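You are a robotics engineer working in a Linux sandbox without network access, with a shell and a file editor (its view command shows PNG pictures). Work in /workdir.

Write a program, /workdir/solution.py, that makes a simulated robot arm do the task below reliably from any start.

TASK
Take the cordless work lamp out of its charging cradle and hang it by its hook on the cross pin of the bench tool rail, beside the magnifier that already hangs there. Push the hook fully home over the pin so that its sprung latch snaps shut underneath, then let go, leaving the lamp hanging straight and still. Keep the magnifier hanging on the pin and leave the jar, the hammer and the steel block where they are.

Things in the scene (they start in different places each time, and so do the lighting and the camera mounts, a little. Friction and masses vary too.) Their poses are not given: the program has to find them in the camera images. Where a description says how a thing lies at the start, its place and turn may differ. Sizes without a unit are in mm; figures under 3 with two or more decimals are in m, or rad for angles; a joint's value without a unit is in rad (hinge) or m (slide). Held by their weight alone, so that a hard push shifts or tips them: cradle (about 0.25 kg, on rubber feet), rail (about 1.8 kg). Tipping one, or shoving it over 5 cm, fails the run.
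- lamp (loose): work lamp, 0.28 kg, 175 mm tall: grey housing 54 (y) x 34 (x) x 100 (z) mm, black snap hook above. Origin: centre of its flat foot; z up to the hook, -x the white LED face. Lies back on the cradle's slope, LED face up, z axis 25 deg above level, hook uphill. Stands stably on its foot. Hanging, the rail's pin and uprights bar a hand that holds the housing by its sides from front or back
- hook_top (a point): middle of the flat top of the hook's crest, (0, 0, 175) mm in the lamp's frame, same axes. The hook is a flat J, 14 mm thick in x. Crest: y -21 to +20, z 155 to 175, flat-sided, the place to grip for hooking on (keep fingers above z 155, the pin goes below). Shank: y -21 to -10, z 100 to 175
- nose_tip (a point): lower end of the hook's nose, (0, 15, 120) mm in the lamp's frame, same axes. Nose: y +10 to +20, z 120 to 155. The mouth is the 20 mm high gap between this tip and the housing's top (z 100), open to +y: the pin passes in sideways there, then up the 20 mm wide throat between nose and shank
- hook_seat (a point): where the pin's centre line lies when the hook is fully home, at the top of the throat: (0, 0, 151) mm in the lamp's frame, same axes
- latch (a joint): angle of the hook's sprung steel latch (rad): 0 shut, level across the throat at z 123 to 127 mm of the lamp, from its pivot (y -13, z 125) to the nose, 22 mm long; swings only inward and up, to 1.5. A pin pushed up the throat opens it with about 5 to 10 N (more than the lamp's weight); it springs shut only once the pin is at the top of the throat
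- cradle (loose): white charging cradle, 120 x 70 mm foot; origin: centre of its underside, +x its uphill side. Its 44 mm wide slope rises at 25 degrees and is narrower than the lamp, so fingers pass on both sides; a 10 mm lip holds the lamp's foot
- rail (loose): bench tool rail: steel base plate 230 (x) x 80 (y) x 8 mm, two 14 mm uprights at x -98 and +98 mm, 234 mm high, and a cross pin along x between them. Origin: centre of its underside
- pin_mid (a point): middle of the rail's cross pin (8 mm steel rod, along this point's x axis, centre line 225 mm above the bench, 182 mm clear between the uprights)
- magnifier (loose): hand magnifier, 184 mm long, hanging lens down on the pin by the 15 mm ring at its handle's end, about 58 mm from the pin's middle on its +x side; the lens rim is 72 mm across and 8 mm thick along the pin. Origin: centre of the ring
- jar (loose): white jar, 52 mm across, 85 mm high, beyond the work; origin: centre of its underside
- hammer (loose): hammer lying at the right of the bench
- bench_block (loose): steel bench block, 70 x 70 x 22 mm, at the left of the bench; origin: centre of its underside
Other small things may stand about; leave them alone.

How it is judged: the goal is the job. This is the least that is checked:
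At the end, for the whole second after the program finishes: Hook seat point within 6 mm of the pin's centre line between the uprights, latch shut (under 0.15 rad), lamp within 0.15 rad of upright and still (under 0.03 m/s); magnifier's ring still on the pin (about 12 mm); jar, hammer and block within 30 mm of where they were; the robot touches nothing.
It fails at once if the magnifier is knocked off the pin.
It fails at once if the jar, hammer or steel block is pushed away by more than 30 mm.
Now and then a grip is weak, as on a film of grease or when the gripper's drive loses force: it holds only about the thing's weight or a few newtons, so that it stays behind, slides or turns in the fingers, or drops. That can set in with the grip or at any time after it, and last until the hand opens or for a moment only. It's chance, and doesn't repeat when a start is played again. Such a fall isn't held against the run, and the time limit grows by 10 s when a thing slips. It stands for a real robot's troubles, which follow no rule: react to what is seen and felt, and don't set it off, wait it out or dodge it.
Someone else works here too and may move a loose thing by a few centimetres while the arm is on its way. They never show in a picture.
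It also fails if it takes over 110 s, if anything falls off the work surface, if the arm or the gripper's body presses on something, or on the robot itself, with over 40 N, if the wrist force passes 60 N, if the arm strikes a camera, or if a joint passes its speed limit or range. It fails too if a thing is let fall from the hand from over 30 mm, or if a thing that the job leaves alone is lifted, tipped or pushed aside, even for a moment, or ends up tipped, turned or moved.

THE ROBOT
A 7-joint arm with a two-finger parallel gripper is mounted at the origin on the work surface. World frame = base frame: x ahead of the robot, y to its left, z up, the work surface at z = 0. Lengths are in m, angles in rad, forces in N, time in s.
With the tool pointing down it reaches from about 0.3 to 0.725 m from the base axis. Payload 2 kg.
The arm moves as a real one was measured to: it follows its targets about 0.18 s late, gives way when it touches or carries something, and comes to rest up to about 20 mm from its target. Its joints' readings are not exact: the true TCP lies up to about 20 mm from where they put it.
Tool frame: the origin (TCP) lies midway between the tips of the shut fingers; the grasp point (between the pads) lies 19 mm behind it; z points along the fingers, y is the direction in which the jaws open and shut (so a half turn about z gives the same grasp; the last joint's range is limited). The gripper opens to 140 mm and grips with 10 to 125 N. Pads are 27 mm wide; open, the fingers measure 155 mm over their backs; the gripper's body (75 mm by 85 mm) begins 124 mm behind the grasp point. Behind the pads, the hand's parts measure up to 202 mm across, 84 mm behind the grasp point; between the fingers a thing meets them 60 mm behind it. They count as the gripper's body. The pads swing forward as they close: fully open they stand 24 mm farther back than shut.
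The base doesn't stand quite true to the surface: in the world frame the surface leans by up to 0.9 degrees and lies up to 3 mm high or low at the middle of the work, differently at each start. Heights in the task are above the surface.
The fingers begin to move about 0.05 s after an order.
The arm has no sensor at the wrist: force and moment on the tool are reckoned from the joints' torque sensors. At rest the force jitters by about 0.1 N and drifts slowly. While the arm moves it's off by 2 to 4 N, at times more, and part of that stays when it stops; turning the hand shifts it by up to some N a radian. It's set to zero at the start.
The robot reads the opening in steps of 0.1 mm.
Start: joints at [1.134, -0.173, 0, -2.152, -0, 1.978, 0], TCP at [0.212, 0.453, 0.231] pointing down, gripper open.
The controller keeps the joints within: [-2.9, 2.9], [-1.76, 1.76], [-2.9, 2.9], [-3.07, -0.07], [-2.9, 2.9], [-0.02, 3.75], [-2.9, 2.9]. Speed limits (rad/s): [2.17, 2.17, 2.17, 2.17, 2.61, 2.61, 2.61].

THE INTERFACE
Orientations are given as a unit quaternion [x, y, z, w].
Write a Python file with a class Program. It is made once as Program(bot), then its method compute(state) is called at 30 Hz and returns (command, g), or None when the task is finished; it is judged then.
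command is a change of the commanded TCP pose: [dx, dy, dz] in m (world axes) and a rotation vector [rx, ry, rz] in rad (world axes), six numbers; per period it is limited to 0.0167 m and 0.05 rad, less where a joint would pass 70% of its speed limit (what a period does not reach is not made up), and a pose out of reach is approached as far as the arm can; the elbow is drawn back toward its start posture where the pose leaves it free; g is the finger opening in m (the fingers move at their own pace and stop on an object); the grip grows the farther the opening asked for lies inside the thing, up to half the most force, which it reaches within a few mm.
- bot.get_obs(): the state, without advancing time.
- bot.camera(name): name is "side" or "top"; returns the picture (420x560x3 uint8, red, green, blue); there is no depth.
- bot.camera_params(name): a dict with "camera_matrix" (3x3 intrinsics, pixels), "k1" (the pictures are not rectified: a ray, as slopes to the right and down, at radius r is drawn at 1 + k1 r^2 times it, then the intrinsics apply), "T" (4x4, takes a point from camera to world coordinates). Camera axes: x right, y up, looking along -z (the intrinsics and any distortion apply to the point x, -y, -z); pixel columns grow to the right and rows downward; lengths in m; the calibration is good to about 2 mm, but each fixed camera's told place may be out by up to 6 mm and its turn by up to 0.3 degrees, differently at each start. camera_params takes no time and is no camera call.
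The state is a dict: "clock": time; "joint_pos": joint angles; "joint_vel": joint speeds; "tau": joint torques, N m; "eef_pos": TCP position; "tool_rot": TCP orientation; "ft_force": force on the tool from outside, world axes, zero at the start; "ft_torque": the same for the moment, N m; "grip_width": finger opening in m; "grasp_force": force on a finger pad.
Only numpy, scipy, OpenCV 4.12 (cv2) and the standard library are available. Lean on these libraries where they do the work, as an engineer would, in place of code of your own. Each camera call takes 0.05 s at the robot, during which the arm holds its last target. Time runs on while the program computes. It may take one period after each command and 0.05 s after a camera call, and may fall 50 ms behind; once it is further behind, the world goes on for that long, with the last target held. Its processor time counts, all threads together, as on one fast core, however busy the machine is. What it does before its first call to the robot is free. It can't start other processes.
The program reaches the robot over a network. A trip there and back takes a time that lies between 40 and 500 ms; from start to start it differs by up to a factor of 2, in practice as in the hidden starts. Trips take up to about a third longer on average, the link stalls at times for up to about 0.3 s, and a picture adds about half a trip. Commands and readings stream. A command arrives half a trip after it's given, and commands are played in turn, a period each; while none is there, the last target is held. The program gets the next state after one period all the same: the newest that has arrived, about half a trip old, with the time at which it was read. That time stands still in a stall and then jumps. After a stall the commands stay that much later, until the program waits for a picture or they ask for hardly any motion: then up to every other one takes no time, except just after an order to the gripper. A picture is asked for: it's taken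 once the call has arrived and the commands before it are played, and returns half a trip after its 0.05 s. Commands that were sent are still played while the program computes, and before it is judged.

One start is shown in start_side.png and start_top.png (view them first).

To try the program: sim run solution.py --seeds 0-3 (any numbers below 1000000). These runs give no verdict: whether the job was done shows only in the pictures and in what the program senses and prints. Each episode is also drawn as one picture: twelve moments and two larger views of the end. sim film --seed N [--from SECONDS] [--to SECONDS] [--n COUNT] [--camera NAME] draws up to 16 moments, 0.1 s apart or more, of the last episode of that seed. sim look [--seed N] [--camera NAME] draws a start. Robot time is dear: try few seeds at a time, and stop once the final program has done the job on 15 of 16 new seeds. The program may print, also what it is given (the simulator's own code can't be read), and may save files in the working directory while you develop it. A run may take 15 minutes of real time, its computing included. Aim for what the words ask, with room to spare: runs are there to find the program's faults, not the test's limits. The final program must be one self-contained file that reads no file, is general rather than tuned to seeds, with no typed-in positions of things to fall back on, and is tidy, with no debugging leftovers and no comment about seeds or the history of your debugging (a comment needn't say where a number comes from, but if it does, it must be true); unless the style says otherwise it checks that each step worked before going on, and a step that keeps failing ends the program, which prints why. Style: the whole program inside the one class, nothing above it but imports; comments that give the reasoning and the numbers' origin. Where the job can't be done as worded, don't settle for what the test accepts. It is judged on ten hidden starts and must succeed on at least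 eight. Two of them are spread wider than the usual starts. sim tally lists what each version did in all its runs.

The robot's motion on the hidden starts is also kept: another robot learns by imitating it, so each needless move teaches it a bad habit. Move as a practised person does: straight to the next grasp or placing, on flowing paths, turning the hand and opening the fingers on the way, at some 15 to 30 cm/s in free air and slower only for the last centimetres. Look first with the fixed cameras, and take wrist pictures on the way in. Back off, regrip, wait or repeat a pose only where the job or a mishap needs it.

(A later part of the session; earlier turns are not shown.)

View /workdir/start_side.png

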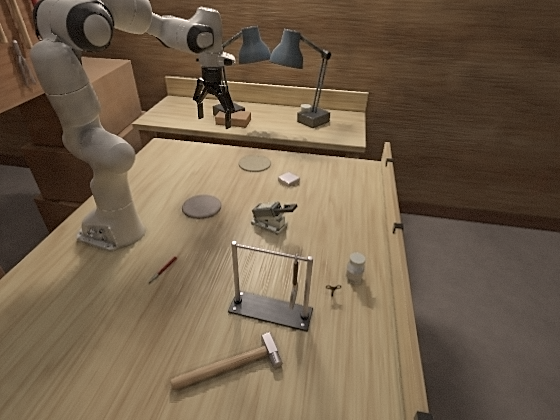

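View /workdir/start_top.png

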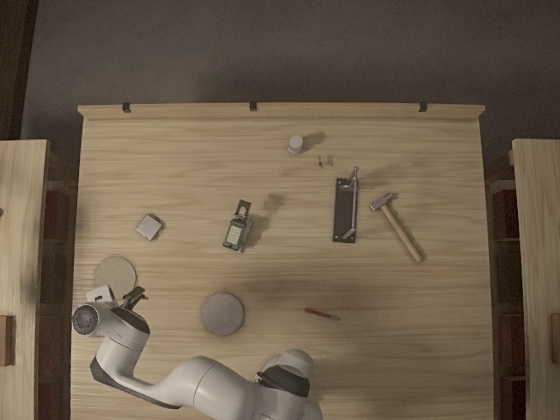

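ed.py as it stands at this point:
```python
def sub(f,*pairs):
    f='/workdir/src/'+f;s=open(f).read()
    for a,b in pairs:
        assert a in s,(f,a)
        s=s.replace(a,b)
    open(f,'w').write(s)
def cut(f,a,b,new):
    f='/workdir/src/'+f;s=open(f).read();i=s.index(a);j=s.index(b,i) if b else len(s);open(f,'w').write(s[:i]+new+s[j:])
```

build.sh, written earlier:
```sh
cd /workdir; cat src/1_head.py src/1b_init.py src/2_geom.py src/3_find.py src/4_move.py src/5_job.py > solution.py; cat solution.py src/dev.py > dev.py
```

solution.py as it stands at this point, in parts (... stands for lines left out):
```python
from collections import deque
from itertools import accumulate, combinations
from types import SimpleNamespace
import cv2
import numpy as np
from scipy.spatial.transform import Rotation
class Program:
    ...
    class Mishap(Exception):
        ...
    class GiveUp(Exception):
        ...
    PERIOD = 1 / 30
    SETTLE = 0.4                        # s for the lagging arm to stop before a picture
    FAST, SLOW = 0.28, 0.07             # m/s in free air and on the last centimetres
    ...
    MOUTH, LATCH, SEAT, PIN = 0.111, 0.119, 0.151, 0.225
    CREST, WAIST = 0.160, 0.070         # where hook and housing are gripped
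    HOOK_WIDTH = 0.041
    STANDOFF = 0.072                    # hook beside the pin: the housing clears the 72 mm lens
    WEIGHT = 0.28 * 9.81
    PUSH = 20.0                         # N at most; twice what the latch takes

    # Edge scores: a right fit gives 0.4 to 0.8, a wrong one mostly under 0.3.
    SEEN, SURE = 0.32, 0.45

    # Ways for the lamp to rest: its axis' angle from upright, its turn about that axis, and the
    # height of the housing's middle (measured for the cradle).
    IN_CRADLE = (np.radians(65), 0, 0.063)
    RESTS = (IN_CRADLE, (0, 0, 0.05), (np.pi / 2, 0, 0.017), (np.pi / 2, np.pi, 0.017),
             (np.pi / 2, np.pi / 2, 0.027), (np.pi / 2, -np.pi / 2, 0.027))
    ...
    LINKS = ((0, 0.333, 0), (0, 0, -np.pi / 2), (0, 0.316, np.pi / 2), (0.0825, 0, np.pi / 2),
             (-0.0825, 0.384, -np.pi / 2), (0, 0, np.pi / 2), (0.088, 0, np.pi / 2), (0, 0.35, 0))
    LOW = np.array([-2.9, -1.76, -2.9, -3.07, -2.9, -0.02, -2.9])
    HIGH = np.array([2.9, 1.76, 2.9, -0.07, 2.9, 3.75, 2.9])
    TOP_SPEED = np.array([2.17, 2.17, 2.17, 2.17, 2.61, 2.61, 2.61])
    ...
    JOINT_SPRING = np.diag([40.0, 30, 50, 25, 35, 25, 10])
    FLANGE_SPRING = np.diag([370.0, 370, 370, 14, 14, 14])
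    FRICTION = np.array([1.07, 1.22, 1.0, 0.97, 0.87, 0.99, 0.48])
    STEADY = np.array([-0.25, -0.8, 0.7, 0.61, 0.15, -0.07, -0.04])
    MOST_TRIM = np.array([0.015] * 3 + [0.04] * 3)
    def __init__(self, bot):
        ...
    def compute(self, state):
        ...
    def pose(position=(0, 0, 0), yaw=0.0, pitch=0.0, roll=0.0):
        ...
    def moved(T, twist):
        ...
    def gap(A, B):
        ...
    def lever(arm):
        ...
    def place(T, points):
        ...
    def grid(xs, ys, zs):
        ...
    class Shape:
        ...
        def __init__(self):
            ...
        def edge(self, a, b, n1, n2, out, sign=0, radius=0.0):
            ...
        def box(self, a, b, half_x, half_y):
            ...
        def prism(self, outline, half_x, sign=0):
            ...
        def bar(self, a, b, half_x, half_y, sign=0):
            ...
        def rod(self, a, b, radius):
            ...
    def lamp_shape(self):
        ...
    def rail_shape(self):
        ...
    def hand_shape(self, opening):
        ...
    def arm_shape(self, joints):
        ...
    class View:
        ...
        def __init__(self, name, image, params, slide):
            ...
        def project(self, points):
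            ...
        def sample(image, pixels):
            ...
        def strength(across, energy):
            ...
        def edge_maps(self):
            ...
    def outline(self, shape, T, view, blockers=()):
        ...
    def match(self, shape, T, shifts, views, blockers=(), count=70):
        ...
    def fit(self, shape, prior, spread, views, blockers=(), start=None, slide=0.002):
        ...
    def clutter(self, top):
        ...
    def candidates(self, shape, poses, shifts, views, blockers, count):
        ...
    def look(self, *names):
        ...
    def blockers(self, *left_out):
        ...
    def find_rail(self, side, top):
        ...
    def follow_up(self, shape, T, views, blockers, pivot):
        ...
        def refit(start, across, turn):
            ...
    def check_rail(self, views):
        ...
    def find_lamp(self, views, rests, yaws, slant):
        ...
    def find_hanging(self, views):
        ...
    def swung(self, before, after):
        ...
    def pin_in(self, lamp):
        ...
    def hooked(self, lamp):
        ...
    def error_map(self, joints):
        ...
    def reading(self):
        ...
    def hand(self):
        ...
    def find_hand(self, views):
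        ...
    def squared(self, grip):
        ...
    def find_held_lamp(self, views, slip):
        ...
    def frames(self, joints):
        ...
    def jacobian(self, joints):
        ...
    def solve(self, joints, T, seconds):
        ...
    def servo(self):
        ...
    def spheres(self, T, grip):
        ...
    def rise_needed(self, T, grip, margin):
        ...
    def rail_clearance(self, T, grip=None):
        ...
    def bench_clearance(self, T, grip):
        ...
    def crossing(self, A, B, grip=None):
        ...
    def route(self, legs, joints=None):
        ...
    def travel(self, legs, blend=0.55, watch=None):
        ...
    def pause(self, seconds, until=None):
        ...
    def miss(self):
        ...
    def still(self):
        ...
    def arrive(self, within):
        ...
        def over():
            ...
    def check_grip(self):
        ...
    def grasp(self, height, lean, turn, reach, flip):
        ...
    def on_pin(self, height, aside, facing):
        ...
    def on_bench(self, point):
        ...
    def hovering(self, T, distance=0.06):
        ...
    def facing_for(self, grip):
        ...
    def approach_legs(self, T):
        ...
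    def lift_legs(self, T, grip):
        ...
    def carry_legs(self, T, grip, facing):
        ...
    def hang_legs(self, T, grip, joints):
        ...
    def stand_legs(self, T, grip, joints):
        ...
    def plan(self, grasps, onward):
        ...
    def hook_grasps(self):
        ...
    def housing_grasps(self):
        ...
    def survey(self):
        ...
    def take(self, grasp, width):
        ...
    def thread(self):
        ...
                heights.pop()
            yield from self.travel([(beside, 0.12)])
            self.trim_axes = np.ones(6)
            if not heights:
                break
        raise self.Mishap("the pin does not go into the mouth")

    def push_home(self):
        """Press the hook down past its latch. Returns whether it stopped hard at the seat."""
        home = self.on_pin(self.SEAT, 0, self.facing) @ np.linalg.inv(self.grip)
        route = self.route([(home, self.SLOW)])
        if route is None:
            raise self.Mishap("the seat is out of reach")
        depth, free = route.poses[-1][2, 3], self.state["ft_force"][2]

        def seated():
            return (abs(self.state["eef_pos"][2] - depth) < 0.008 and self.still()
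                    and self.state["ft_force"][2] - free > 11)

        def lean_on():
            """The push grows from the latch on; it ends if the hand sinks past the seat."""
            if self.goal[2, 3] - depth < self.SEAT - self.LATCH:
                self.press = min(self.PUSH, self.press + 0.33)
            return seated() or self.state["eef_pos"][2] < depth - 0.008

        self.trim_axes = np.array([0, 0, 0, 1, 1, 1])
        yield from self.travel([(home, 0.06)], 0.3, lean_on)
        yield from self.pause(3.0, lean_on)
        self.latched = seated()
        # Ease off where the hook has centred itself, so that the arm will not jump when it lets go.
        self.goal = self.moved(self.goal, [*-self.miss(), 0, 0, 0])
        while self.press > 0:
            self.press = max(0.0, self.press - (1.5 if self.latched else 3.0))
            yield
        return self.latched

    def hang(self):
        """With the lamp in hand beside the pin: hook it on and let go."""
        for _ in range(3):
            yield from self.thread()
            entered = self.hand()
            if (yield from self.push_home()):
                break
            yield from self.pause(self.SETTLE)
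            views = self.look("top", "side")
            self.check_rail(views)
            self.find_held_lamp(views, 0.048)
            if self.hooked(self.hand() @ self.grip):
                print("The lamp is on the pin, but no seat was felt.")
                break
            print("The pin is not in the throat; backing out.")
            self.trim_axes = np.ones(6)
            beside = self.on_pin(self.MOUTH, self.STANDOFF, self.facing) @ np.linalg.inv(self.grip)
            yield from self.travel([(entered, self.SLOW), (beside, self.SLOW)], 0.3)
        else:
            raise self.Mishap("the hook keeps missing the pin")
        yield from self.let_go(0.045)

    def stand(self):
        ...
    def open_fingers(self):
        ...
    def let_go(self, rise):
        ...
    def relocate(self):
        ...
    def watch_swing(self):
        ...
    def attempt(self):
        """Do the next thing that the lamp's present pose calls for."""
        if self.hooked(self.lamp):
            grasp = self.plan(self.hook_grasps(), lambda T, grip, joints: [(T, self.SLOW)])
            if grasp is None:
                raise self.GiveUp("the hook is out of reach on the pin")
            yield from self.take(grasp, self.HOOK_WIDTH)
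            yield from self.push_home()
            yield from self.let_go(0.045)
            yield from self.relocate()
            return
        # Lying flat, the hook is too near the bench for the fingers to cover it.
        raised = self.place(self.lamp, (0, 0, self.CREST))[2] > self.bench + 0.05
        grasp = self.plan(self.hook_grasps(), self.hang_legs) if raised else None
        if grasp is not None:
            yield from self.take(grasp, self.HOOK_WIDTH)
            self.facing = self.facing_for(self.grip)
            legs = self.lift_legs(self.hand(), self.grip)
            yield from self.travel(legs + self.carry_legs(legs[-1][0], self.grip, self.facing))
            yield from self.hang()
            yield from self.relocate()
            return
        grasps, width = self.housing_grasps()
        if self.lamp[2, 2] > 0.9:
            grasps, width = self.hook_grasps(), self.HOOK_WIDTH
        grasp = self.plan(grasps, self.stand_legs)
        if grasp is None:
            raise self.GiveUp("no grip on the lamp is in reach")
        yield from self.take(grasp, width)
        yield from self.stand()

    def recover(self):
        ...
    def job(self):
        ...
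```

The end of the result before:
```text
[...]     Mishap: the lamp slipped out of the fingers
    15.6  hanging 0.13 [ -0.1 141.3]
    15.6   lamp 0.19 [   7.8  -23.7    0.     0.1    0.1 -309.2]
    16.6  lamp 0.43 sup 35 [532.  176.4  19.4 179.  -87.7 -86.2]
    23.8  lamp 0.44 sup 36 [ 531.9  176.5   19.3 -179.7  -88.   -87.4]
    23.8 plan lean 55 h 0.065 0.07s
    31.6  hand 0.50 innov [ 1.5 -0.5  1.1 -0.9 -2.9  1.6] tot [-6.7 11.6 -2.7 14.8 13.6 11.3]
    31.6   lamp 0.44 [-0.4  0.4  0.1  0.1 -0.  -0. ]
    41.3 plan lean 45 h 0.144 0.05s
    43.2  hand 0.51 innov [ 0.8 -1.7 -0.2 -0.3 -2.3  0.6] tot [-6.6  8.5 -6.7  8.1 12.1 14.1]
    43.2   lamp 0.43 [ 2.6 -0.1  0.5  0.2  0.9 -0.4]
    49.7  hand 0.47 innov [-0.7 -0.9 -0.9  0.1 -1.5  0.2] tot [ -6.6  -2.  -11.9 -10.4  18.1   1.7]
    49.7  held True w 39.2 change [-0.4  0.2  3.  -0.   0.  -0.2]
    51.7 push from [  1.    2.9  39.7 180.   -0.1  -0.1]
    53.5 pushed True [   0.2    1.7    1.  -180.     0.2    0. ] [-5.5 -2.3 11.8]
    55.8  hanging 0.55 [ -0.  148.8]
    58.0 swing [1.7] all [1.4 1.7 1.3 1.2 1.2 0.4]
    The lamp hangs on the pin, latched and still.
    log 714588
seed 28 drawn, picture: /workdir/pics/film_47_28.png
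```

```bash
cd /workdir; python3 - <<'E'
from ed import *
sub('5_job.py',('''    def push_home(self):
        """Press the hook down past its latch. Returns whether it stopped hard at the seat."""''','''    def push_home(self, slack):
        """Press the hook past its latch. Returns whether it stopped hard within `slack` of the seat."""'''),
("- depth) < 0.008 and self.still()","- depth) < slack and self.still()"),("< depth - 0.008","< depth - slack"),
("if (yield from self.push_home()):","if (yield from self.push_home(0.008)):"),
("            yield from self.push_home()\n","            # This grip is known less well, but inside the throat only the seat can stop the hook.\n            yield from self.push_home(0.014)\n"))
sub('1b_init.py',("# Edge scores: a right fit gives 0.4 to 0.8, a wrong one mostly under 0.3.","# Edge scores: a right fit gives 0.35 to 0.8, a fit where the thing is not about 0.2."))
E
sh build.sh; wc -l solution.py; awk 'length>104{print FILENAME":"FNR": "length}' solution.py; cat src/1b_init.py src/3_find.py src/5_job.py | head -c 29000
```

```bash
cd /workdir; sed -n '/def stand(self)/,$p' solution.py; sed -n '/def follow_up/,/def check_rail/p' solution.py | head -3
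```

```text
1245 solution.py
solution.py:536: 105
solution.py:544: 107
solution.py:549: 109
solution.py:776: 109
solution.py:902: 105
solution.py:1117: 108
solution.py:1149: 105
solution.py:1240: 105
    """Hangs the work lamp on the rail's pin.

    The hook is gripped across its two narrow ends, with the hand leaning in the hook's own
    upright plane. The fingers then stay clear of mouth and throat, so one grip serves from the
    cradle to the pin, and the leaning hand leaves the top camera a view of the work. Only when no
    such grip is in reach at both ends (as after a drop) is the lamp first stood on its foot.

    The mouth and the throat leave 6 mm either side of the pin, while the joint readings and the
    cameras are each out by more. So the hand is found in the same pictures as the lamp and the
    rail, and short moves are made from there. Poses of things are in the frame the cameras give.
    """

    class Mishap(Exception):
        """A step did not work; the scene has to be looked at again."""

    class GiveUp(Exception):
        """The job cannot be carried on."""

    PERIOD = 1 / 30
    SETTLE = 0.4                        # s for the lagging arm to stop before a picture
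    FAST, SLOW = 0.28, 0.07             # m/s in free air and on the last centimetres

    # Heights of the pin on the lamp, and on the rail, from the task. The mouth is aimed at 1 mm
    # above its middle, as the pictures put a held lamp about that much too low.
    MOUTH, LATCH, SEAT, PIN = 0.111, 0.119, 0.151, 0.225
    CREST, WAIST = 0.160, 0.070         # where hook and housing are gripped
    HOOK_WIDTH = 0.041
    STANDOFF = 0.072                    # hook beside the pin: the housing clears the 72 mm lens
    WEIGHT = 0.28 * 9.81
    PUSH = 20.0                         # N at most; twice what the latch takes

    # Edge scores: a right fit gives 0.35 to 0.8, a fit where the thing is not about 0.2.
    SEEN, SURE = 0.32, 0.45

    # Ways for the lamp to rest: its axis' angle from upright, its turn about that axis, and the
    # height of the housing's middle (measured for the cradle).
    IN_CRADLE = (np.radians(65), 0, 0.063)
    RESTS = (IN_CRADLE, (0, 0, 0.05), (np.pi / 2, 0, 0.017), (np.pi / 2, np.pi, 0.017),
             (np.pi / 2, np.pi / 2, 0.027), (np.pi / 2, -np.pi / 2, 0.027))

    # The arm's links (a, d, alpha); they reproduce the TCP that the robot reports.
    LINKS = ((0, 0.333, 0), (0, 0, -np.pi / 2), (0, 0.316, np.pi / 2), (0.0825, 0, np.pi / 2),
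             (-0.0825, 0.384, -np.pi / 2), (0, 0, np.pi / 2), (0.088, 0, np.pi / 2), (0, 0.35, 0))
    LOW = np.array([-2.9, -1.76, -2.9, -3.07, -2.9, -0.02, -2.9])
    HIGH = np.array([2.9, 1.76, 2.9, -0.07, 2.9, 3.75, 2.9])
    TOP_SPEED = np.array([2.17, 2.17, 2.17, 2.17, 2.61, 2.61, 2.61])

    # How the arm falls short of its target, fitted to logged moves: springs in the joints and at
    # the flange (243 mm behind the TCP) work against dry friction and a steady torque.
    JOINT_SPRING = np.diag([40.0, 30, 50, 25, 35, 25, 10])
    FLANGE_SPRING = np.diag([370.0, 370, 370, 14, 14, 14])
    FRICTION = np.array([1.07, 1.22, 1.0, 0.97, 0.87, 0.99, 0.48])
    STEADY = np.array([-0.25, -0.8, 0.7, 0.61, 0.15, -0.07, -0.04])
    MOST_TRIM = np.array([0.015] * 3 + [0.04] * 3)

    def __init__(self, bot):
        self.lamp_model, self.rail_model = self.lamp_shape(), self.rail_shape()
        self.bot = bot
        self.state = bot.get_obs()
        self.cameras = {name: bot.camera_params(name) for name in ("side", "top")}
        self.slide = np.zeros(3)        # correction of the top camera's place
        self.bench = 0.0                # height of the bench as the cameras see it
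        self.rail = self.lamp = None
        self.rested = None              # where the lamp lay when it was last gripped
        self.floor = None               # bench points, and how far each is from any clutter
        self.facing = 0.0               # the lamp's turn on the pin, 0 or pi
        self.grip = None                # the lamp's pose in the tool frame while it is held
        self.held_width = 0.0
        self.latched = False            # the last push ended hard on the seat

        # Offset of the hand as seen from the hand as read: 7 joint offsets, then a shift and a
        # turn of the cameras' frame.
        self.errors = np.zeros(13)
        self.errors_spread = np.diag([0.008] * 7 + [0.007] * 3 + [0.005] * 3) ** 2

        self.posture = np.array(self.state["joint_pos"])
        self.joints = self.posture.copy()
        self.goal = self.reading()      # where the readings should be
        self.target = self.reading()    # what the controller has been told
        self.trim = np.zeros(6)
        self.trim_axes = np.ones(6)
        self.sliding = np.zeros(7)
        self.payload = self.press = 0.0
        self.history = deque(maxlen=36)
        self.track = deque(maxlen=6)
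        self.opening = 0.14
        self.steps = self.job()

    def compute(self, state):
        self.state = state
        self.track.append(state)
        try:
            next(self.steps)
        except StopIteration:
            return None
        except self.GiveUp as reason:
            print("Giving up:", reason)
            return None
        return self.servo(), self.opening

    # ---------------------------------------------------------- finding things

    def look(self, *names):
        """Take pictures with the arm at rest."""
        views = [self.View(n, self.bot.camera(n), self.cameras[n], self.slide * (n == "top"))
                 for n in names]
        self.state = self.bot.get_obs()
        self.joints = self.solve(np.array(self.state["joint_pos"]), self.goal, 0)
        return views

    def blockers(self, *left_out):
        """Everything known that may hide something else."""
        things = {"arm": (self.arm_shape(self.state["joint_pos"]), np.eye(4)),
                  "hand": (self.hand_shape(self.state["grip_width"]), self.hand()),
                  "rail": (self.rail_model, self.rail),
                  "lamp": (self.lamp_model,
                           self.lamp if self.grip is None else self.hand() @ self.grip)}
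        return [t for name, t in things.items() if name not in left_out and t[1] is not None]

    def find_rail(self, side, top):
        """Search the whole bench. The rail also ties the two cameras together."""
        points, busy = self.clutter(top)
        spots = points[cv2.erode(busy, np.ones((3, 3))) > 0]
        spots = spots[np.hypot(spots[:, 0], spots[:, 1]) < 0.85]
        centre = spots.mean(0)
        poses = [self.pose(centre, yaw) for yaw in np.radians(np.arange(-88, 90, 4))]
        steps = np.arange(-0.027, 0.028, 0.003)
        shifts = self.grid(steps, [0], steps)
        fits = []
        for T in self.candidates(self.rail_model, poses, spots - centre, [top], (), 3):
            T = self.fit(self.rail_model, T, np.diag([10, 10, 3, 5, 5, 100]) ** 2 / 1e6, [top]).pose
            shift = shifts[self.match(self.rail_model, T, shifts, [side]).argmax()]
            prior = self.pose(T[:3, 3] + shift, np.arctan2(T[1, 0], T[0, 0]))
            top.origin[0] += shift[0]
            fits.append(self.fit(self.rail_model, prior, np.diag([10, 10, 10, 9, 9, 100]) ** 2 / 1e6,
                                 [side, top], slide=0.01))
            top.origin[0] -= shift[0]
            fits[-1].slide += shift[0]
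        best = max(fits, key=lambda f: f.score)
        if best.score < self.SEEN:
            raise self.GiveUp("the rail is not to be seen")
        # The bench is within a few mm of z = 0, so a rail seen higher or lower tells mostly of the
        # mounts' errors. Left in, they would stretch the heights by some mm between base and pin.
        ray = best.pose[:3, 3] - side.origin
        shift = -0.85 * best.pose[2, 3] * ray / ray[2]
        down = (best.pose[:3, 3] - top.origin) / (best.pose[2, 3] - top.origin[2])
        self.slide = shift - shift[2] * down + (best.slide, 0, 0)
        top.origin += self.slide
        prior = self.pose(best.pose[:3, 3] + shift, np.arctan2(best.pose[1, 0], best.pose[0, 0]))
        self.rail = self.fit(self.rail_model, prior, np.diag([2, 2, 2, 9, 9, 10]) ** 2 / 1e6,
                             [side, top]).pose
        self.bench = self.rail[2, 3]

    def follow_up(self, shape, T, views, blockers, pivot):
        """Find a thing again that may have been slid over the bench. Returns its fit."""
        def refit(start, across, turn):
            spread = np.diag([across, across, 0.0007, 0.002, 0.002, turn]) ** 2
            return self.fit(shape, start, spread, views, blockers)

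        stayed = refit(T, 0.001, 0.005)
        steps = np.arange(-0.068, 0.069, 0.004)
        centre = self.pose(self.place(T, pivot))
        poses = [centre @ self.pose(yaw=yaw) @ np.linalg.inv(centre) @ T
                 for yaw in np.radians(np.arange(-24, 25, 4))]
        starts = self.candidates(shape, poses, self.grid(steps, steps, [0]), views, blockers, 2)
        slid = max((refit(start, 0.005, 0.05) for start in starts), key=lambda f: f.score)
        return slid if slid.score > stayed.score + 0.05 else stayed

    def check_rail(self, views):
        fit = self.follow_up(self.rail_model, self.rail, views, self.blockers("rail"), (0, 0, 0))
        if fit.score > self.SURE:
            self.rail = fit.pose

    def find_lamp(self, views, rests, yaws, slant):
        """Search the bench for the lamp resting in one of the given ways, give or take a slant."""
        points, busy = self.clutter(views[-1])
        spots = points[busy > 0]
        spots = spots[np.hypot(spots[:, 0], spots[:, 1]) < 0.85]
        centre, blockers, fits = spots.mean(0), self.blockers("lamp"), []
        lever = self.lever(np.array([0, 0, -0.02]))
        spread = lever @ np.diag([0.01, 0.01, 0.006, slant, slant, 0.1]) ** 2 @ lever.T
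        for pitch, turn, height in rests:
            rest = self.pose(pitch=pitch) @ self.pose((0, 0, -0.05), turn)
            poses = [self.pose(centre + (0, 0, height), yaw) @ rest for yaw in np.radians(yaws)]
            for T in self.candidates(self.lamp_model, poses, spots - centre, views, (), 3):
                fits.append(self.fit(self.lamp_model, T, spread, views, blockers))
        return max(fits, key=lambda f: f.support)

    def find_hanging(self, views):
        """Search the pin for the lamp, a pendulum hanging anywhere between its latch and seat."""
        T, blockers = self.on_pin(self.SEAT, 0, self.facing), self.blockers("lamp")
        shifts = self.grid(np.arange(-0.04, 0.041, 0.002), [0], np.arange(-0.004, 0.039, 0.002))
        starts = self.candidates(self.lamp_model, [T], shifts @ T[:3, :3].T, views, blockers, 1)
        axes = self.lever(-self.SEAT * T[:3, 2]) @ np.kron(np.eye(2), T[:3, :3])
        spread = axes @ np.diag([0.006, 0.0003, 0.004, 0.04, 0.02, 0.02]) ** 2 @ axes.T
        return max((self.fit(self.lamp_model, start, spread, views, blockers) for start in [T, *starts]),
                   key=lambda f: f.score)

    def swung(self, before, after):
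        """How far the hanging lamp's foot moved between two pictures, along and across the pin.

        The change in brightness on the outline, over its gradient, resolves parts of a pixel.
        """
        points, pixels, normals, _ = self.outline(self.lamp_model, self.lamp, after, self.blockers("lamp"))
        below = 1 - self.place(np.linalg.inv(self.lamp), points)[:, 2:] / self.SEAT
        band = pixels[:, None] + np.array([-1, 0, 1])[:, None] * normals[:, None]
        gradient = (before.sample(before.gradient, band) + after.sample(after.gradient, band)) / 2
        change = before.sample(cv2.GaussianBlur(before.grey - after.grey, (0, 0), 0.7), band)
        flows = [(after.project(points + 1e-3 * below * way) - pixels) / 1e-3 for way in self.rail[:3, :2].T]
        J = np.column_stack([(gradient * flow[:, None]).sum(2).ravel() for flow in flows])
        return np.linalg.lstsq(J, change.ravel(), rcond=None)[0]

    def pin_in(self, lamp):
        """Where the pin crosses the hook's plane: (y, z) in the frame of the lamp."""
        rail = np.linalg.inv(lamp) @ self.rail
        point = self.place(rail, (0, 0, self.PIN))
        return (point - rail[:3, 0] * point[0] / (rail[0, 0] + 1e-9))[1:]

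    def hooked(self, lamp):
        """Whether the pin is in the hook's throat."""
        y, z = self.pin_in(lamp)
        return abs(y) < 0.011 and 0.1 < z < 0.165 and lamp[2, 2] > 0.9

    def error_map(self, joints):
        """How the 13 errors show as a twist of the hand."""
        T, J = self.jacobian(joints)
        return np.hstack([J, self.lever(T[:3, 3] - (0.5, 0, 0))])

    def reading(self):
        T = self.pose(self.state["eef_pos"])
        T[:3, :3] = Rotation.from_quat(self.state["tool_rot"]).as_matrix()
        return T

    def hand(self):
        """The hand's pose as the cameras would see it."""
        return self.moved(self.reading(), self.error_map(self.state["joint_pos"]) @ self.errors)

    def find_hand(self, views):
        """Fit the fingers and update the errors as a Kalman filter does. Returns the fit."""
        A = self.error_map(self.state["joint_pos"])
        spread = A @ self.errors_spread @ A.T + np.diag([0.001] * 3 + [0.004] * 3) ** 2
        shape, prior = self.hand_shape(self.state["grip_width"]), self.hand()
        blockers = self.blockers("hand")
        steps = np.arange(-0.027, 0.028, 0.003)
        shifts = self.grid(steps, steps, steps)
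        distance = (shifts @ np.linalg.inv(spread[:3, :3] + 4e-6 * np.eye(3)) * shifts).sum(1)
        shifts, distance = shifts[distance < 14], distance[distance < 14]
        scores = self.match(shape, prior, shifts, views, blockers) - 0.004 * distance
        start = self.moved(prior, [*shifts[scores.argmax()], 0, 0, 0])
        fit = self.fit(shape, prior, spread, views, blockers, start)
        if fit.score > 0.25:
            gain = self.errors_spread @ A.T @ np.linalg.inv(spread)
            self.errors += gain @ self.gap(prior, fit.pose)
            self.errors_spread -= gain @ (spread - fit.spread) @ gain.T
        return fit

    def squared(self, grip):
        """The grip nearest to the given one in which the lamp is flat and centred on the pads."""
        on_hook = self.held_width == self.HOOK_WIDTH
        held = grip @ self.pose((0, -0.0005, self.CREST) if on_hook else (0, 0, self.WAIST))
        axis = held[:3, np.abs(held[1, :2]).argmax()]
        turn = np.cross(axis * np.sign(axis[1]), (0, 1, 0))
        return self.moved(held, [0, -held[1, 3], 0, *turn]) @ np.linalg.inv(held) @ grip

    def find_held_lamp(self, views, slip):
        """Measure the grip, which may have slipped that far. Returns whether the lamp was seen.

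        Between the pads the lamp can only slide and turn in their plane.
        """
        hand = self.find_hand(views)
        blockers = self.blockers("lamp")
        pads = hand.pose @ self.pose((0, 0, -0.02))
        in_pads = self.pose((0, 0, 0.02)) @ self.squared(self.grip)
        steps = np.arange(-slip, slip + 0.001, 0.003)
        shifts = self.grid(steps, [0], steps) @ pads[:3, :3].T
        poses = [pads @ self.pose(pitch=turn) @ in_pads for turn in np.radians(np.arange(-72, 73, 4))]
        axes = np.kron(np.eye(2), pads[:3, :3])
        # A square grip reads 1.7 mm under the width; a wider reading means the lamp sits askew.
        askew = 0.003 + 50 * max(0.0, self.state["grip_width"] - self.held_width + 0.0015)
        play = axes @ np.diag([0.005, 0.0003, 0.005, askew, 0.06, askew]) ** 2 @ axes.T
        fits = []
        for T in [pads @ in_pads, *self.candidates(self.lamp_model, poses, shifts, views, blockers, 3)]:
            A, B = (self.lever(T[:3, 3] - P[:3, 3]) for P in (hand.pose, pads))
            fits.append(self.fit(self.lamp_model, T, A @ hand.spread @ A.T + B @ play @ B.T,
                                 views, blockers))
        fit = max(fits, key=lambda f: f.score)
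        if fit.score > self.SEEN:
            self.grip = np.linalg.inv(self.hand()) @ fit.pose
        return fit.score > self.SEEN

    # ------------------------------------------------------------- planning

    def grasp(self, height, lean, turn, reach, flip):
        """A tool pose in the lamp's frame.

        The fingers reach `reach` past the point at `height` on the lamp's axis, leaning from that
        axis by `lean` degrees toward the direction `turn` (0: the hand is on the LED side).
        """
        return (self.pose((0, 0, height), turn, -np.radians(lean)) @ self.pose(roll=np.pi)
                @ self.pose((0, 0, reach), flip))

    def on_pin(self, height, aside, facing):
        """The upright lamp at the pin's middle, the pin at `height` on it and `aside` to its +y."""
        return (self.rail @ self.pose((0, 0, self.PIN), facing)
                @ self.pose((0, -aside, -height)))

    def on_bench(self, point):
        """The point of the bench below a point. The rail's base tells how the bench leans."""
        return self.place(self.rail, self.place(np.linalg.inv(self.rail), point) * (1, 1, 0))

    def hovering(self, T, distance=0.06):
        return T @ self.pose((0, 0, -distance))

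    def facing_for(self, grip):
        """Which way round to hang the lamp so that the hand points away from the robot."""
        tool = self.on_pin(0, 0, 0) @ np.linalg.inv(grip)
        return 0.0 if tool[:2, 2] @ self.rail[:2, 3] > 0 else np.pi

    def approach_legs(self, T):
        """To just short of the grasp T; a low one from above, so as to sweep nothing over."""
        near = self.hovering(T)
        if near[2, 3] > self.bench + 0.135:
            return self.crossing(self.hand(), near)
        above = self.pose((0, 0, self.bench + 0.16 - near[2, 3])) @ near
        return self.crossing(self.hand(), above) + [(near, 0.2)]

    def lift_legs(self, T, grip):
        """Straight up, clear of the cradle, the lamp beginning to come upright on the way."""
        righting = 0.35 * np.cross((T @ grip)[:3, 2], (0, 0, 1))
        rise = max(0.1, self.bench + 0.15 - T[2, 3])
        return [(self.moved(T, [0, 0, 0.02, 0, 0, 0]), 0.12),
                (self.moved(T, [0, 0, rise, *righting]), 0.22)]

    def carry_legs(self, T, grip, facing):
        """From T to the place beside the pin; over the rail if the mouth needs its other side."""
        hold = np.linalg.inv(grip)
        beside = self.on_pin(self.MOUTH, self.STANDOFF, facing) @ hold
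        if self.place(np.linalg.inv(self.on_pin(0, 0, facing)), T[:3, 3])[1] < -0.05:
            return self.crossing(T, beside, grip)
        above = self.on_pin(-0.01, self.STANDOFF + 0.025, facing) @ hold
        return self.crossing(T, above, grip) + [(beside, 0.22)]

    def hang_legs(self, T, grip, joints):
        """The whole way from gripping at T to the seat, or None if it is out of reach."""
        facing = self.facing_for(grip)
        legs = self.lift_legs(T, grip)
        legs += self.carry_legs(legs[-1][0], grip, facing)
        legs += [(self.on_pin(height, 0, facing) @ np.linalg.inv(grip), self.SLOW)
                 for height in (self.MOUTH, self.SEAT)]
        return legs if self.route(legs, joints) else None

    def stand_legs(self, T, grip, joints):
        """The way from T to just above a bare spot, the lamp upright, or None if there is none."""
        lift = self.lift_legs(T, grip) if T[2, 3] < self.bench + 0.2 else []
        start = lift[-1][0] if lift else T
        points, room = self.floor
        radius = np.hypot(points[:, 0], points[:, 1])
        local = self.place(np.linalg.inv(self.rail), points)
        spots = points[(room > 0.065) & (radius > 0.42) & (radius < 0.72) & (np.abs(local[:, 1]) > 0.15)]
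        detour = sum(np.linalg.norm(spots - end[:3, 3], axis=1) for end in (T, self.rail))
        # A hand that leans far needs the arm stretched, so the outer spots come first.
        spots = spots[np.argsort(detour - 2 * np.minimum(np.hypot(spots[:, 0], spots[:, 1]), 0.62))]
        hold = np.linalg.inv(grip)
        for _ in range(8):
            if not len(spots):
                break
            spot = self.on_bench(spots[0])
            spots = spots[np.linalg.norm(spots - spots[0], axis=1) > 0.08]
            outward = np.arctan2(spot[1], spot[0]) - np.arctan2(hold[1, 2], hold[0, 2])
            for aside in (0, 0.6, -0.6, 1.2, -1.2):
                down = self.pose(spot, outward + aside) @ hold
                if self.rail_clearance(down, grip) < 0.04 or self.bench_clearance(down, grip) < 0.015:
                    continue
                above, near = (self.pose((0, 0, z)) @ down for z in (0.09, 0.015))
                legs = lift + self.crossing(start, above, grip) + [(near, 0.16)]
                route = self.route(legs, joints)
                if route and route.room > 0.1:
                    return legs
        return None

    def plan(self, grasps, onward):
        """The first of the grasps that is well within reach all the way, else the best in reach.

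        `onward` gives the legs that follow the grasp. Room to the joints' limits is in rad.
        """
        best, most = None, 0.05
        for grasp in grasps:
            T = self.lamp @ grasp
            if T[2, 2] > -0.4 or min(self.rail_clearance(P) for P in (T, self.hovering(T))) < 0:
                continue
            route = self.route(self.approach_legs(T) + [(T, self.SLOW)])
            legs = route and route.room > most and onward(T, np.linalg.inv(grasp), route.joints)
            room = min(route.room, self.route(legs, route.joints).room) if legs else 0
            if room > most:
                best, most = grasp, room
                if most > 0.15:
                    break
        return best

    def hook_grasps(self):
        """A lean near 45 degrees shares the lamp's 65 degree turn well between cradle and pin.

        Reaching 22 mm past the hook's plane puts the pads well onto its ends, yet above the
        flared tip of the nose, which would tilt the lamp in the fingers.
        """
        turns = sorted((0, np.pi), key=lambda t: -np.cos(t) * self.lamp[:2, 0] @ self.lamp[:2, 3])
        return [self.grasp(self.CREST, lean, turn, 0.022, flip) for flip in (0, np.pi)
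                for turn in turns for lean in (45, 50, 40, 55, 35, 60, 30, 65, 25, 20)]

    def housing_grasps(self):
        """Grasps across the housing from the face that is up, and the width that they span."""
        quarter = np.argmin([self.lamp[2, 0], self.lamp[2, 1], -self.lamp[2, 0], -self.lamp[2, 1]])
        waist = self.place(self.lamp, (0, 0, self.WAIST))
        # The fingertips' corners stay 6 mm above the bench.
        spare = waist[2] - self.on_bench(waist)[2] - 0.006
        grasps = [self.grasp(self.WAIST, lean, quarter * np.pi / 2,
                             min(0.015, spare - 0.0135 * np.cos(np.radians(lean))), flip)
                  for lean in (55, 50, 60, 45, 65, 70) for flip in (0, np.pi)]
        return grasps, (0.054, 0.034)[quarter % 2]

    # --------------------------------------------------------------- the steps

    def survey(self):
        """The first look: rail, lamp, hand, and the bare parts of the bench."""
        side, top = views = self.look("side", "top")
        self.find_rail(side, top)
        fit = self.find_lamp(views, [self.IN_CRADLE], np.arange(-88, 90, 8), 0.02)
        if fit.score < self.SURE:
            fit = self.find_lamp(views, self.RESTS, np.arange(0, 360, 10), 0.05)
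        if fit.score < self.SEEN:
            raise self.GiveUp("the lamp is not to be seen")
        self.lamp = fit.pose
        self.find_hand(views)
        points, busy = self.clutter(top)
        room = 0.007 * cv2.distanceTransform(1 - busy, cv2.DIST_L2, 3)
        self.floor = points[::2, ::2].reshape(-1, 3), room[::2, ::2].ravel()

    def take(self, grasp, width):
        """Go to the lamp, look once more from just short of it, and grip it."""
        self.opening, self.latched = width + 0.044, False
        T = self.lamp @ grasp
        for _ in range(3):
            expected = T
            yield from self.travel(self.approach_legs(T))
            yield from self.pause(self.SETTLE)
            views = self.look("top", "side")
            self.find_hand(views)
            self.check_rail(views)
            fit = self.follow_up(self.lamp_model, self.lamp, views, self.blockers("lamp"), (0, 0, 0.05))
            if fit.score < self.SEEN:
                raise self.Mishap("the lamp is no longer where it was")
            self.lamp = self.rested = fit.pose
            T = self.lamp @ grasp
            if np.linalg.norm(T[:3, 3] - expected[:3, 3]) < 0.06:
                break
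        yield from self.travel([(self.hovering(T, 0.045), 0.14), (T, 0.09)], 0.4)
        yield from self.arrive(0.005)
        if np.linalg.norm(self.miss()) > 0.012:
            raise self.Mishap("the fingers are blocked on the way to the lamp")
        self.held_width = width
        for _ in range(2):
            self.opening = width - 0.022
            yield from self.pause(1.8, lambda: self.state["grasp_force"] > 40
                                  or self.state["grip_width"] < width - 0.012)
            if abs(self.state["grip_width"] - width) > 0.006:
                break
            if self.state["grasp_force"] > 25:
                self.grip = self.squared(np.linalg.inv(self.hand()) @ self.lamp)
                return
            print("The grip is weak; gripping again.")
            yield from self.open_fingers()
        raise self.Mishap("the fingers got no firm hold of the lamp")

    def thread(self):
        """From beside the pin, measure the grip and bring the pin in through the mouth."""
        # Should the pin catch, the next tries go a little lower and a little higher.
        heights = [self.MOUTH - 0.004, self.MOUTH + 0.004, self.MOUTH]
        for slip in (0.024, 0.048, 0.048, 0.024, 0.024):
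            yield from self.pause(self.SETTLE)
            views = self.look("top", "side")
            self.check_rail(views)
            if not self.find_held_lamp(views, slip):
                continue
            hold = np.linalg.inv(self.grip)
            corners = self.place(hold, [(0.0135, 0, 0), (-0.0135, 0, 0)])
            if corners[:, 2].min() < 0.116:
                raise self.Mishap("the lamp has slid so that the fingers cover its mouth")
            beside, near, inside = (self.on_pin(heights[-1], aside, self.facing) @ hold
                                    for aside in (self.STANDOFF, 0.048, -0.001))
            change = self.gap(self.hand(), beside)
            if np.linalg.norm(change[:3]) < 0.03 and np.linalg.norm(change[3:]) < 0.2:
                # The rail rocks under 3 N, so no trim may push on along the way in.
                self.trim_axes = np.array([0, 0, 1, 1, 1, 1])
                yield from self.travel([(near, 0.08), (inside, 0.06)], 0.35)
                way = self.rail[:3, 1]
                if (yield from self.pause(1.6, lambda: abs(self.miss() @ way) < 0.0045)):
                    return
                print("The pin caught at the mouth; backing out.")
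                heights.pop()
            yield from self.travel([(beside, 0.12)])
            self.trim_axes = np.ones(6)
            if not heights:
                break
        raise self.Mishap("the pin does not go into the mouth")

    def push_home(self, slack):
        """Press the hook past its latch. Returns whether it stopped hard within `slack` of the seat."""
        home = self.on_pin(self.SEAT, 0, self.facing) @ np.linalg.inv(self.grip)
        route = self.route([(home, self.SLOW)])
        if route is None:
            raise self.Mishap("the seat is out of reach")
        depth, free = route.poses[-1][2, 3], self.state["ft_force"][2]

        def seated():
            return (abs(self.state["eef_pos"][2] - depth) < slack and self.still()
                    and self.state["ft_force"][2] - free > 11)

        def lean_on():
            """The push grows from the latch on; it ends if the hand sinks past the seat."""
            if self.goal[2, 3] - depth < self.SEAT - self.LATCH:
                self.press = min(self.PUSH, self.press + 0.33)
            return seated() or self.state["eef_pos"][2] < depth - slack

        self.trim_axes = np.array([0, 0, 0, 1, 1, 1])
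        yield from self.travel([(home, 0.06)], 0.3, lean_on)
        yield from self.pause(3.0, lean_on)
        self.latched = seated()
        # Ease off where the hook has centred itself, so that the arm will not jump when it lets go.
        self.goal = self.moved(self.goal, [*-self.miss(), 0, 0, 0])
        while self.press > 0:
            self.press = max(0.0, self.press - (1.5 if self.latched else 3.0))
            yield
        return self.latched

    def hang(self):
        """With the lamp in hand beside the pin: hook it on and let go."""
        for _ in range(3):
            yield from self.thread()
            entered = self.hand()
            if (yield from self.push_home(0.008)):
                break
            yield from self.pause(self.SETTLE)
            views = self
```

```text
    def stand(self):
        """Stand the held lamp on a bare spot of the bench and let go."""
        legs = self.stand_legs(self.hand(), self.grip, None)
        if legs is None:
            raise self.GiveUp("no place to stand the lamp is in reach")
        yield from self.travel(legs)
        self.trim_axes, free = np.zeros(6), self.state["ft_force"][2]
        # Once the foot is down the soft arm stays above its goal, and the weight is off it.
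        for depth in (0.023, 0.033, 0.043, 0.053):
            yield from self.travel([(self.pose((0, 0, -depth)) @ legs[-1][0], 0.05)], 0.3)
            yield from self.pause(1.5, self.still)
            if self.miss()[2] < -0.003 and self.state["ft_force"][2] - free > 2:
                break
        else:
            raise self.GiveUp("the lamp's foot does not meet the bench")
        self.goal = self.moved(self.goal, [*-self.miss(), 0, 0, 0])
        yield from self.let_go(max(0.03, self.bench + 0.19 - self.hand()[2, 3]))
        self.lamp = self.pose(self.on_bench(self.lamp[:3, 3]), np.arctan2(self.lamp[1, 0], self.lamp[0, 0]))

    def open_fingers(self):
        self.opening = max(self.opening, self.held_width + 0.04)
        yield from self.pause(2.0, lambda: self.state["grip_width"] > self.held_width + 0.008)

    def let_go(self, rise):
        """Open the fingers and draw them back and up."""
        if self.grip is not None:
            self.lamp, self.grip = self.hand() @ self.grip, None
            yield from self.pause(0.25)
        self.press = 0.0
        yield from self.open_fingers()
        self.history.clear()
        self.trim_axes = np.ones(6)
        for back in (0.04, 0.02, 0.0):
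            legs = [(self.pose((0, 0, rise + 0.04 - back)) @ self.hovering(self.hand(), back), 0.18)]
            if self.route(legs):
                yield from self.travel(legs, 0.4)
                break

    def relocate(self):
        """Find the lamp again after letting go of it or losing it."""
        yield from self.pause(self.SETTLE)
        side = self.look("side")
        if np.linalg.norm(self.lamp[:3, 3] - self.on_pin(self.SEAT, 0, 0)[:3, 3]) < 0.1:
            self.check_rail(side)
            fit = self.find_hanging(side)
            if fit.score > self.SEEN:
                self.lamp = fit.pose
                return
        if self.rested is not None:
            fit = self.follow_up(self.lamp_model, self.rested, side, self.blockers("lamp"), (0, 0, 0.05))
            if fit.score > self.SURE and np.linalg.norm(self.gap(self.rested, fit.pose)[:3]) < 0.01:
                self.lamp = fit.pose
                return
        # It has fallen. Unless both cameras show all of it, the arm swings out of their view.
        bearing = np.arctan2(self.lamp[1, 3], self.lamp[0, 3])
        for swing in np.copysign(0.8, bearing) * np.array([0, 1, -1]):
            lookout = self.pose(yaw=bearing + swing) @ self.pose((0.42, 0, 0.33), roll=np.pi)
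            ways = [self.crossing(self.hand(), lookout @ self.pose(yaw=flip)) for flip in (0, np.pi)]
            ways = [legs for legs in ways if swing and self.route(legs)]
            if ways:
                yield from self.travel(ways[0])
                yield from self.pause(self.SETTLE)
            views = self.look("side", "top")
            self.check_rail(views)
            fit = self.find_lamp(views, self.RESTS, np.arange(0, 360, 10), 0.1)
            if fit.support > (25 if swing else 60):
                self.lamp = fit.pose
                return
        raise self.GiveUp("the lamp is nowhere to be seen")

    def watch_swing(self):
        """Wait until the lamp hangs still. Returns whether it does.

        It swings with a period near 0.7 s, so 0.03 m/s at the foot is 6.5 mm from end to end.
        Uneven pauses keep the pictures from catching the same moment of each swing.
        """
        recent = deque(maxlen=4)
        for count in range(40):
            recent += self.look("side")
            if len(recent) == 4 and all(np.linalg.norm(self.swung(*pair)) < 0.0025
                                        for pair in combinations(recent, 2)):
                return True
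            yield from self.pause(0.15 * (count % 3))
        return False

    def attempt(self):
        """Do the next thing that the lamp's present pose calls for."""
        if self.hooked(self.lamp):
            grasp = self.plan(self.hook_grasps(), lambda T, grip, joints: [(T, self.SLOW)])
            if grasp is None:
                raise self.GiveUp("the hook is out of reach on the pin")
            yield from self.take(grasp, self.HOOK_WIDTH)
            # This grip is known less well, but inside the throat only the seat can stop the hook.
            yield from self.push_home(0.014)
            yield from self.let_go(0.045)
            yield from self.relocate()
            return
        # Lying flat, the hook is too near the bench for the fingers to cover it.
        raised = self.place(self.lamp, (0, 0, self.CREST))[2] > self.bench + 0.05
        grasp = self.plan(self.hook_grasps(), self.hang_legs) if raised else None
        if grasp is not None:
            yield from self.take(grasp, self.HOOK_WIDTH)
            self.facing = self.facing_for(self.grip)
            legs = self.lift_legs(self.hand(), self.grip)
            yield from self.travel(legs + self.carry_legs(legs[-1][0], self.grip, self.facing))
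            yield from self.hang()
            yield from self.relocate()
            return
        grasps, width = self.housing_grasps()
        if self.lamp[2, 2] > 0.9:
            grasps, width = self.hook_grasps(), self.HOOK_WIDTH
        grasp = self.plan(grasps, self.stand_legs)
        if grasp is None:
            raise self.GiveUp("no grip on the lamp is in reach")
        yield from self.take(grasp, width)
        yield from self.stand()

    def recover(self):
        """After a mishap: get the hand empty and clear, and know where the lamp is."""
        self.press, self.trim_axes = 0.0, np.ones(6)
        if self.grip is not None and not self.hooked(self.hand() @ self.grip):
            try:
                yield from self.stand()
                return
            except self.Mishap as mishap:
                if self.grip is not None:
                    raise self.GiveUp("the lamp cannot be put down") from mishap
                print("Mishap:", mishap)
        yield from self.let_go(0.05)
        yield from self.relocate()

    def job(self):
        self.survey()
        for _ in range(8):
            try:
                yield from self.attempt()
            except self.Mishap as mishap:
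                print("Mishap:", mishap)
                yield from self.recover()
            # The stop was felt, and the picture rules out that the lamp still hangs on its latch.
            if self.latched and self.hooked(self.lamp) and self.pin_in(self.lamp)[1] > self.SEAT - 0.014:
                if not (yield from self.watch_swing()):
                    raise self.GiveUp("the lamp hangs on the pin but keeps swinging")
                print("The lamp hangs on the pin, latched and still.")
                return
        raise self.GiveUp("eight attempts did not get the lamp onto its seat")
    def follow_up(self, shape, T, views, blockers, pivot):
        """Find a thing again that may have been slid over the bench. Returns its fit."""
        def refit(start, across, turn):
```

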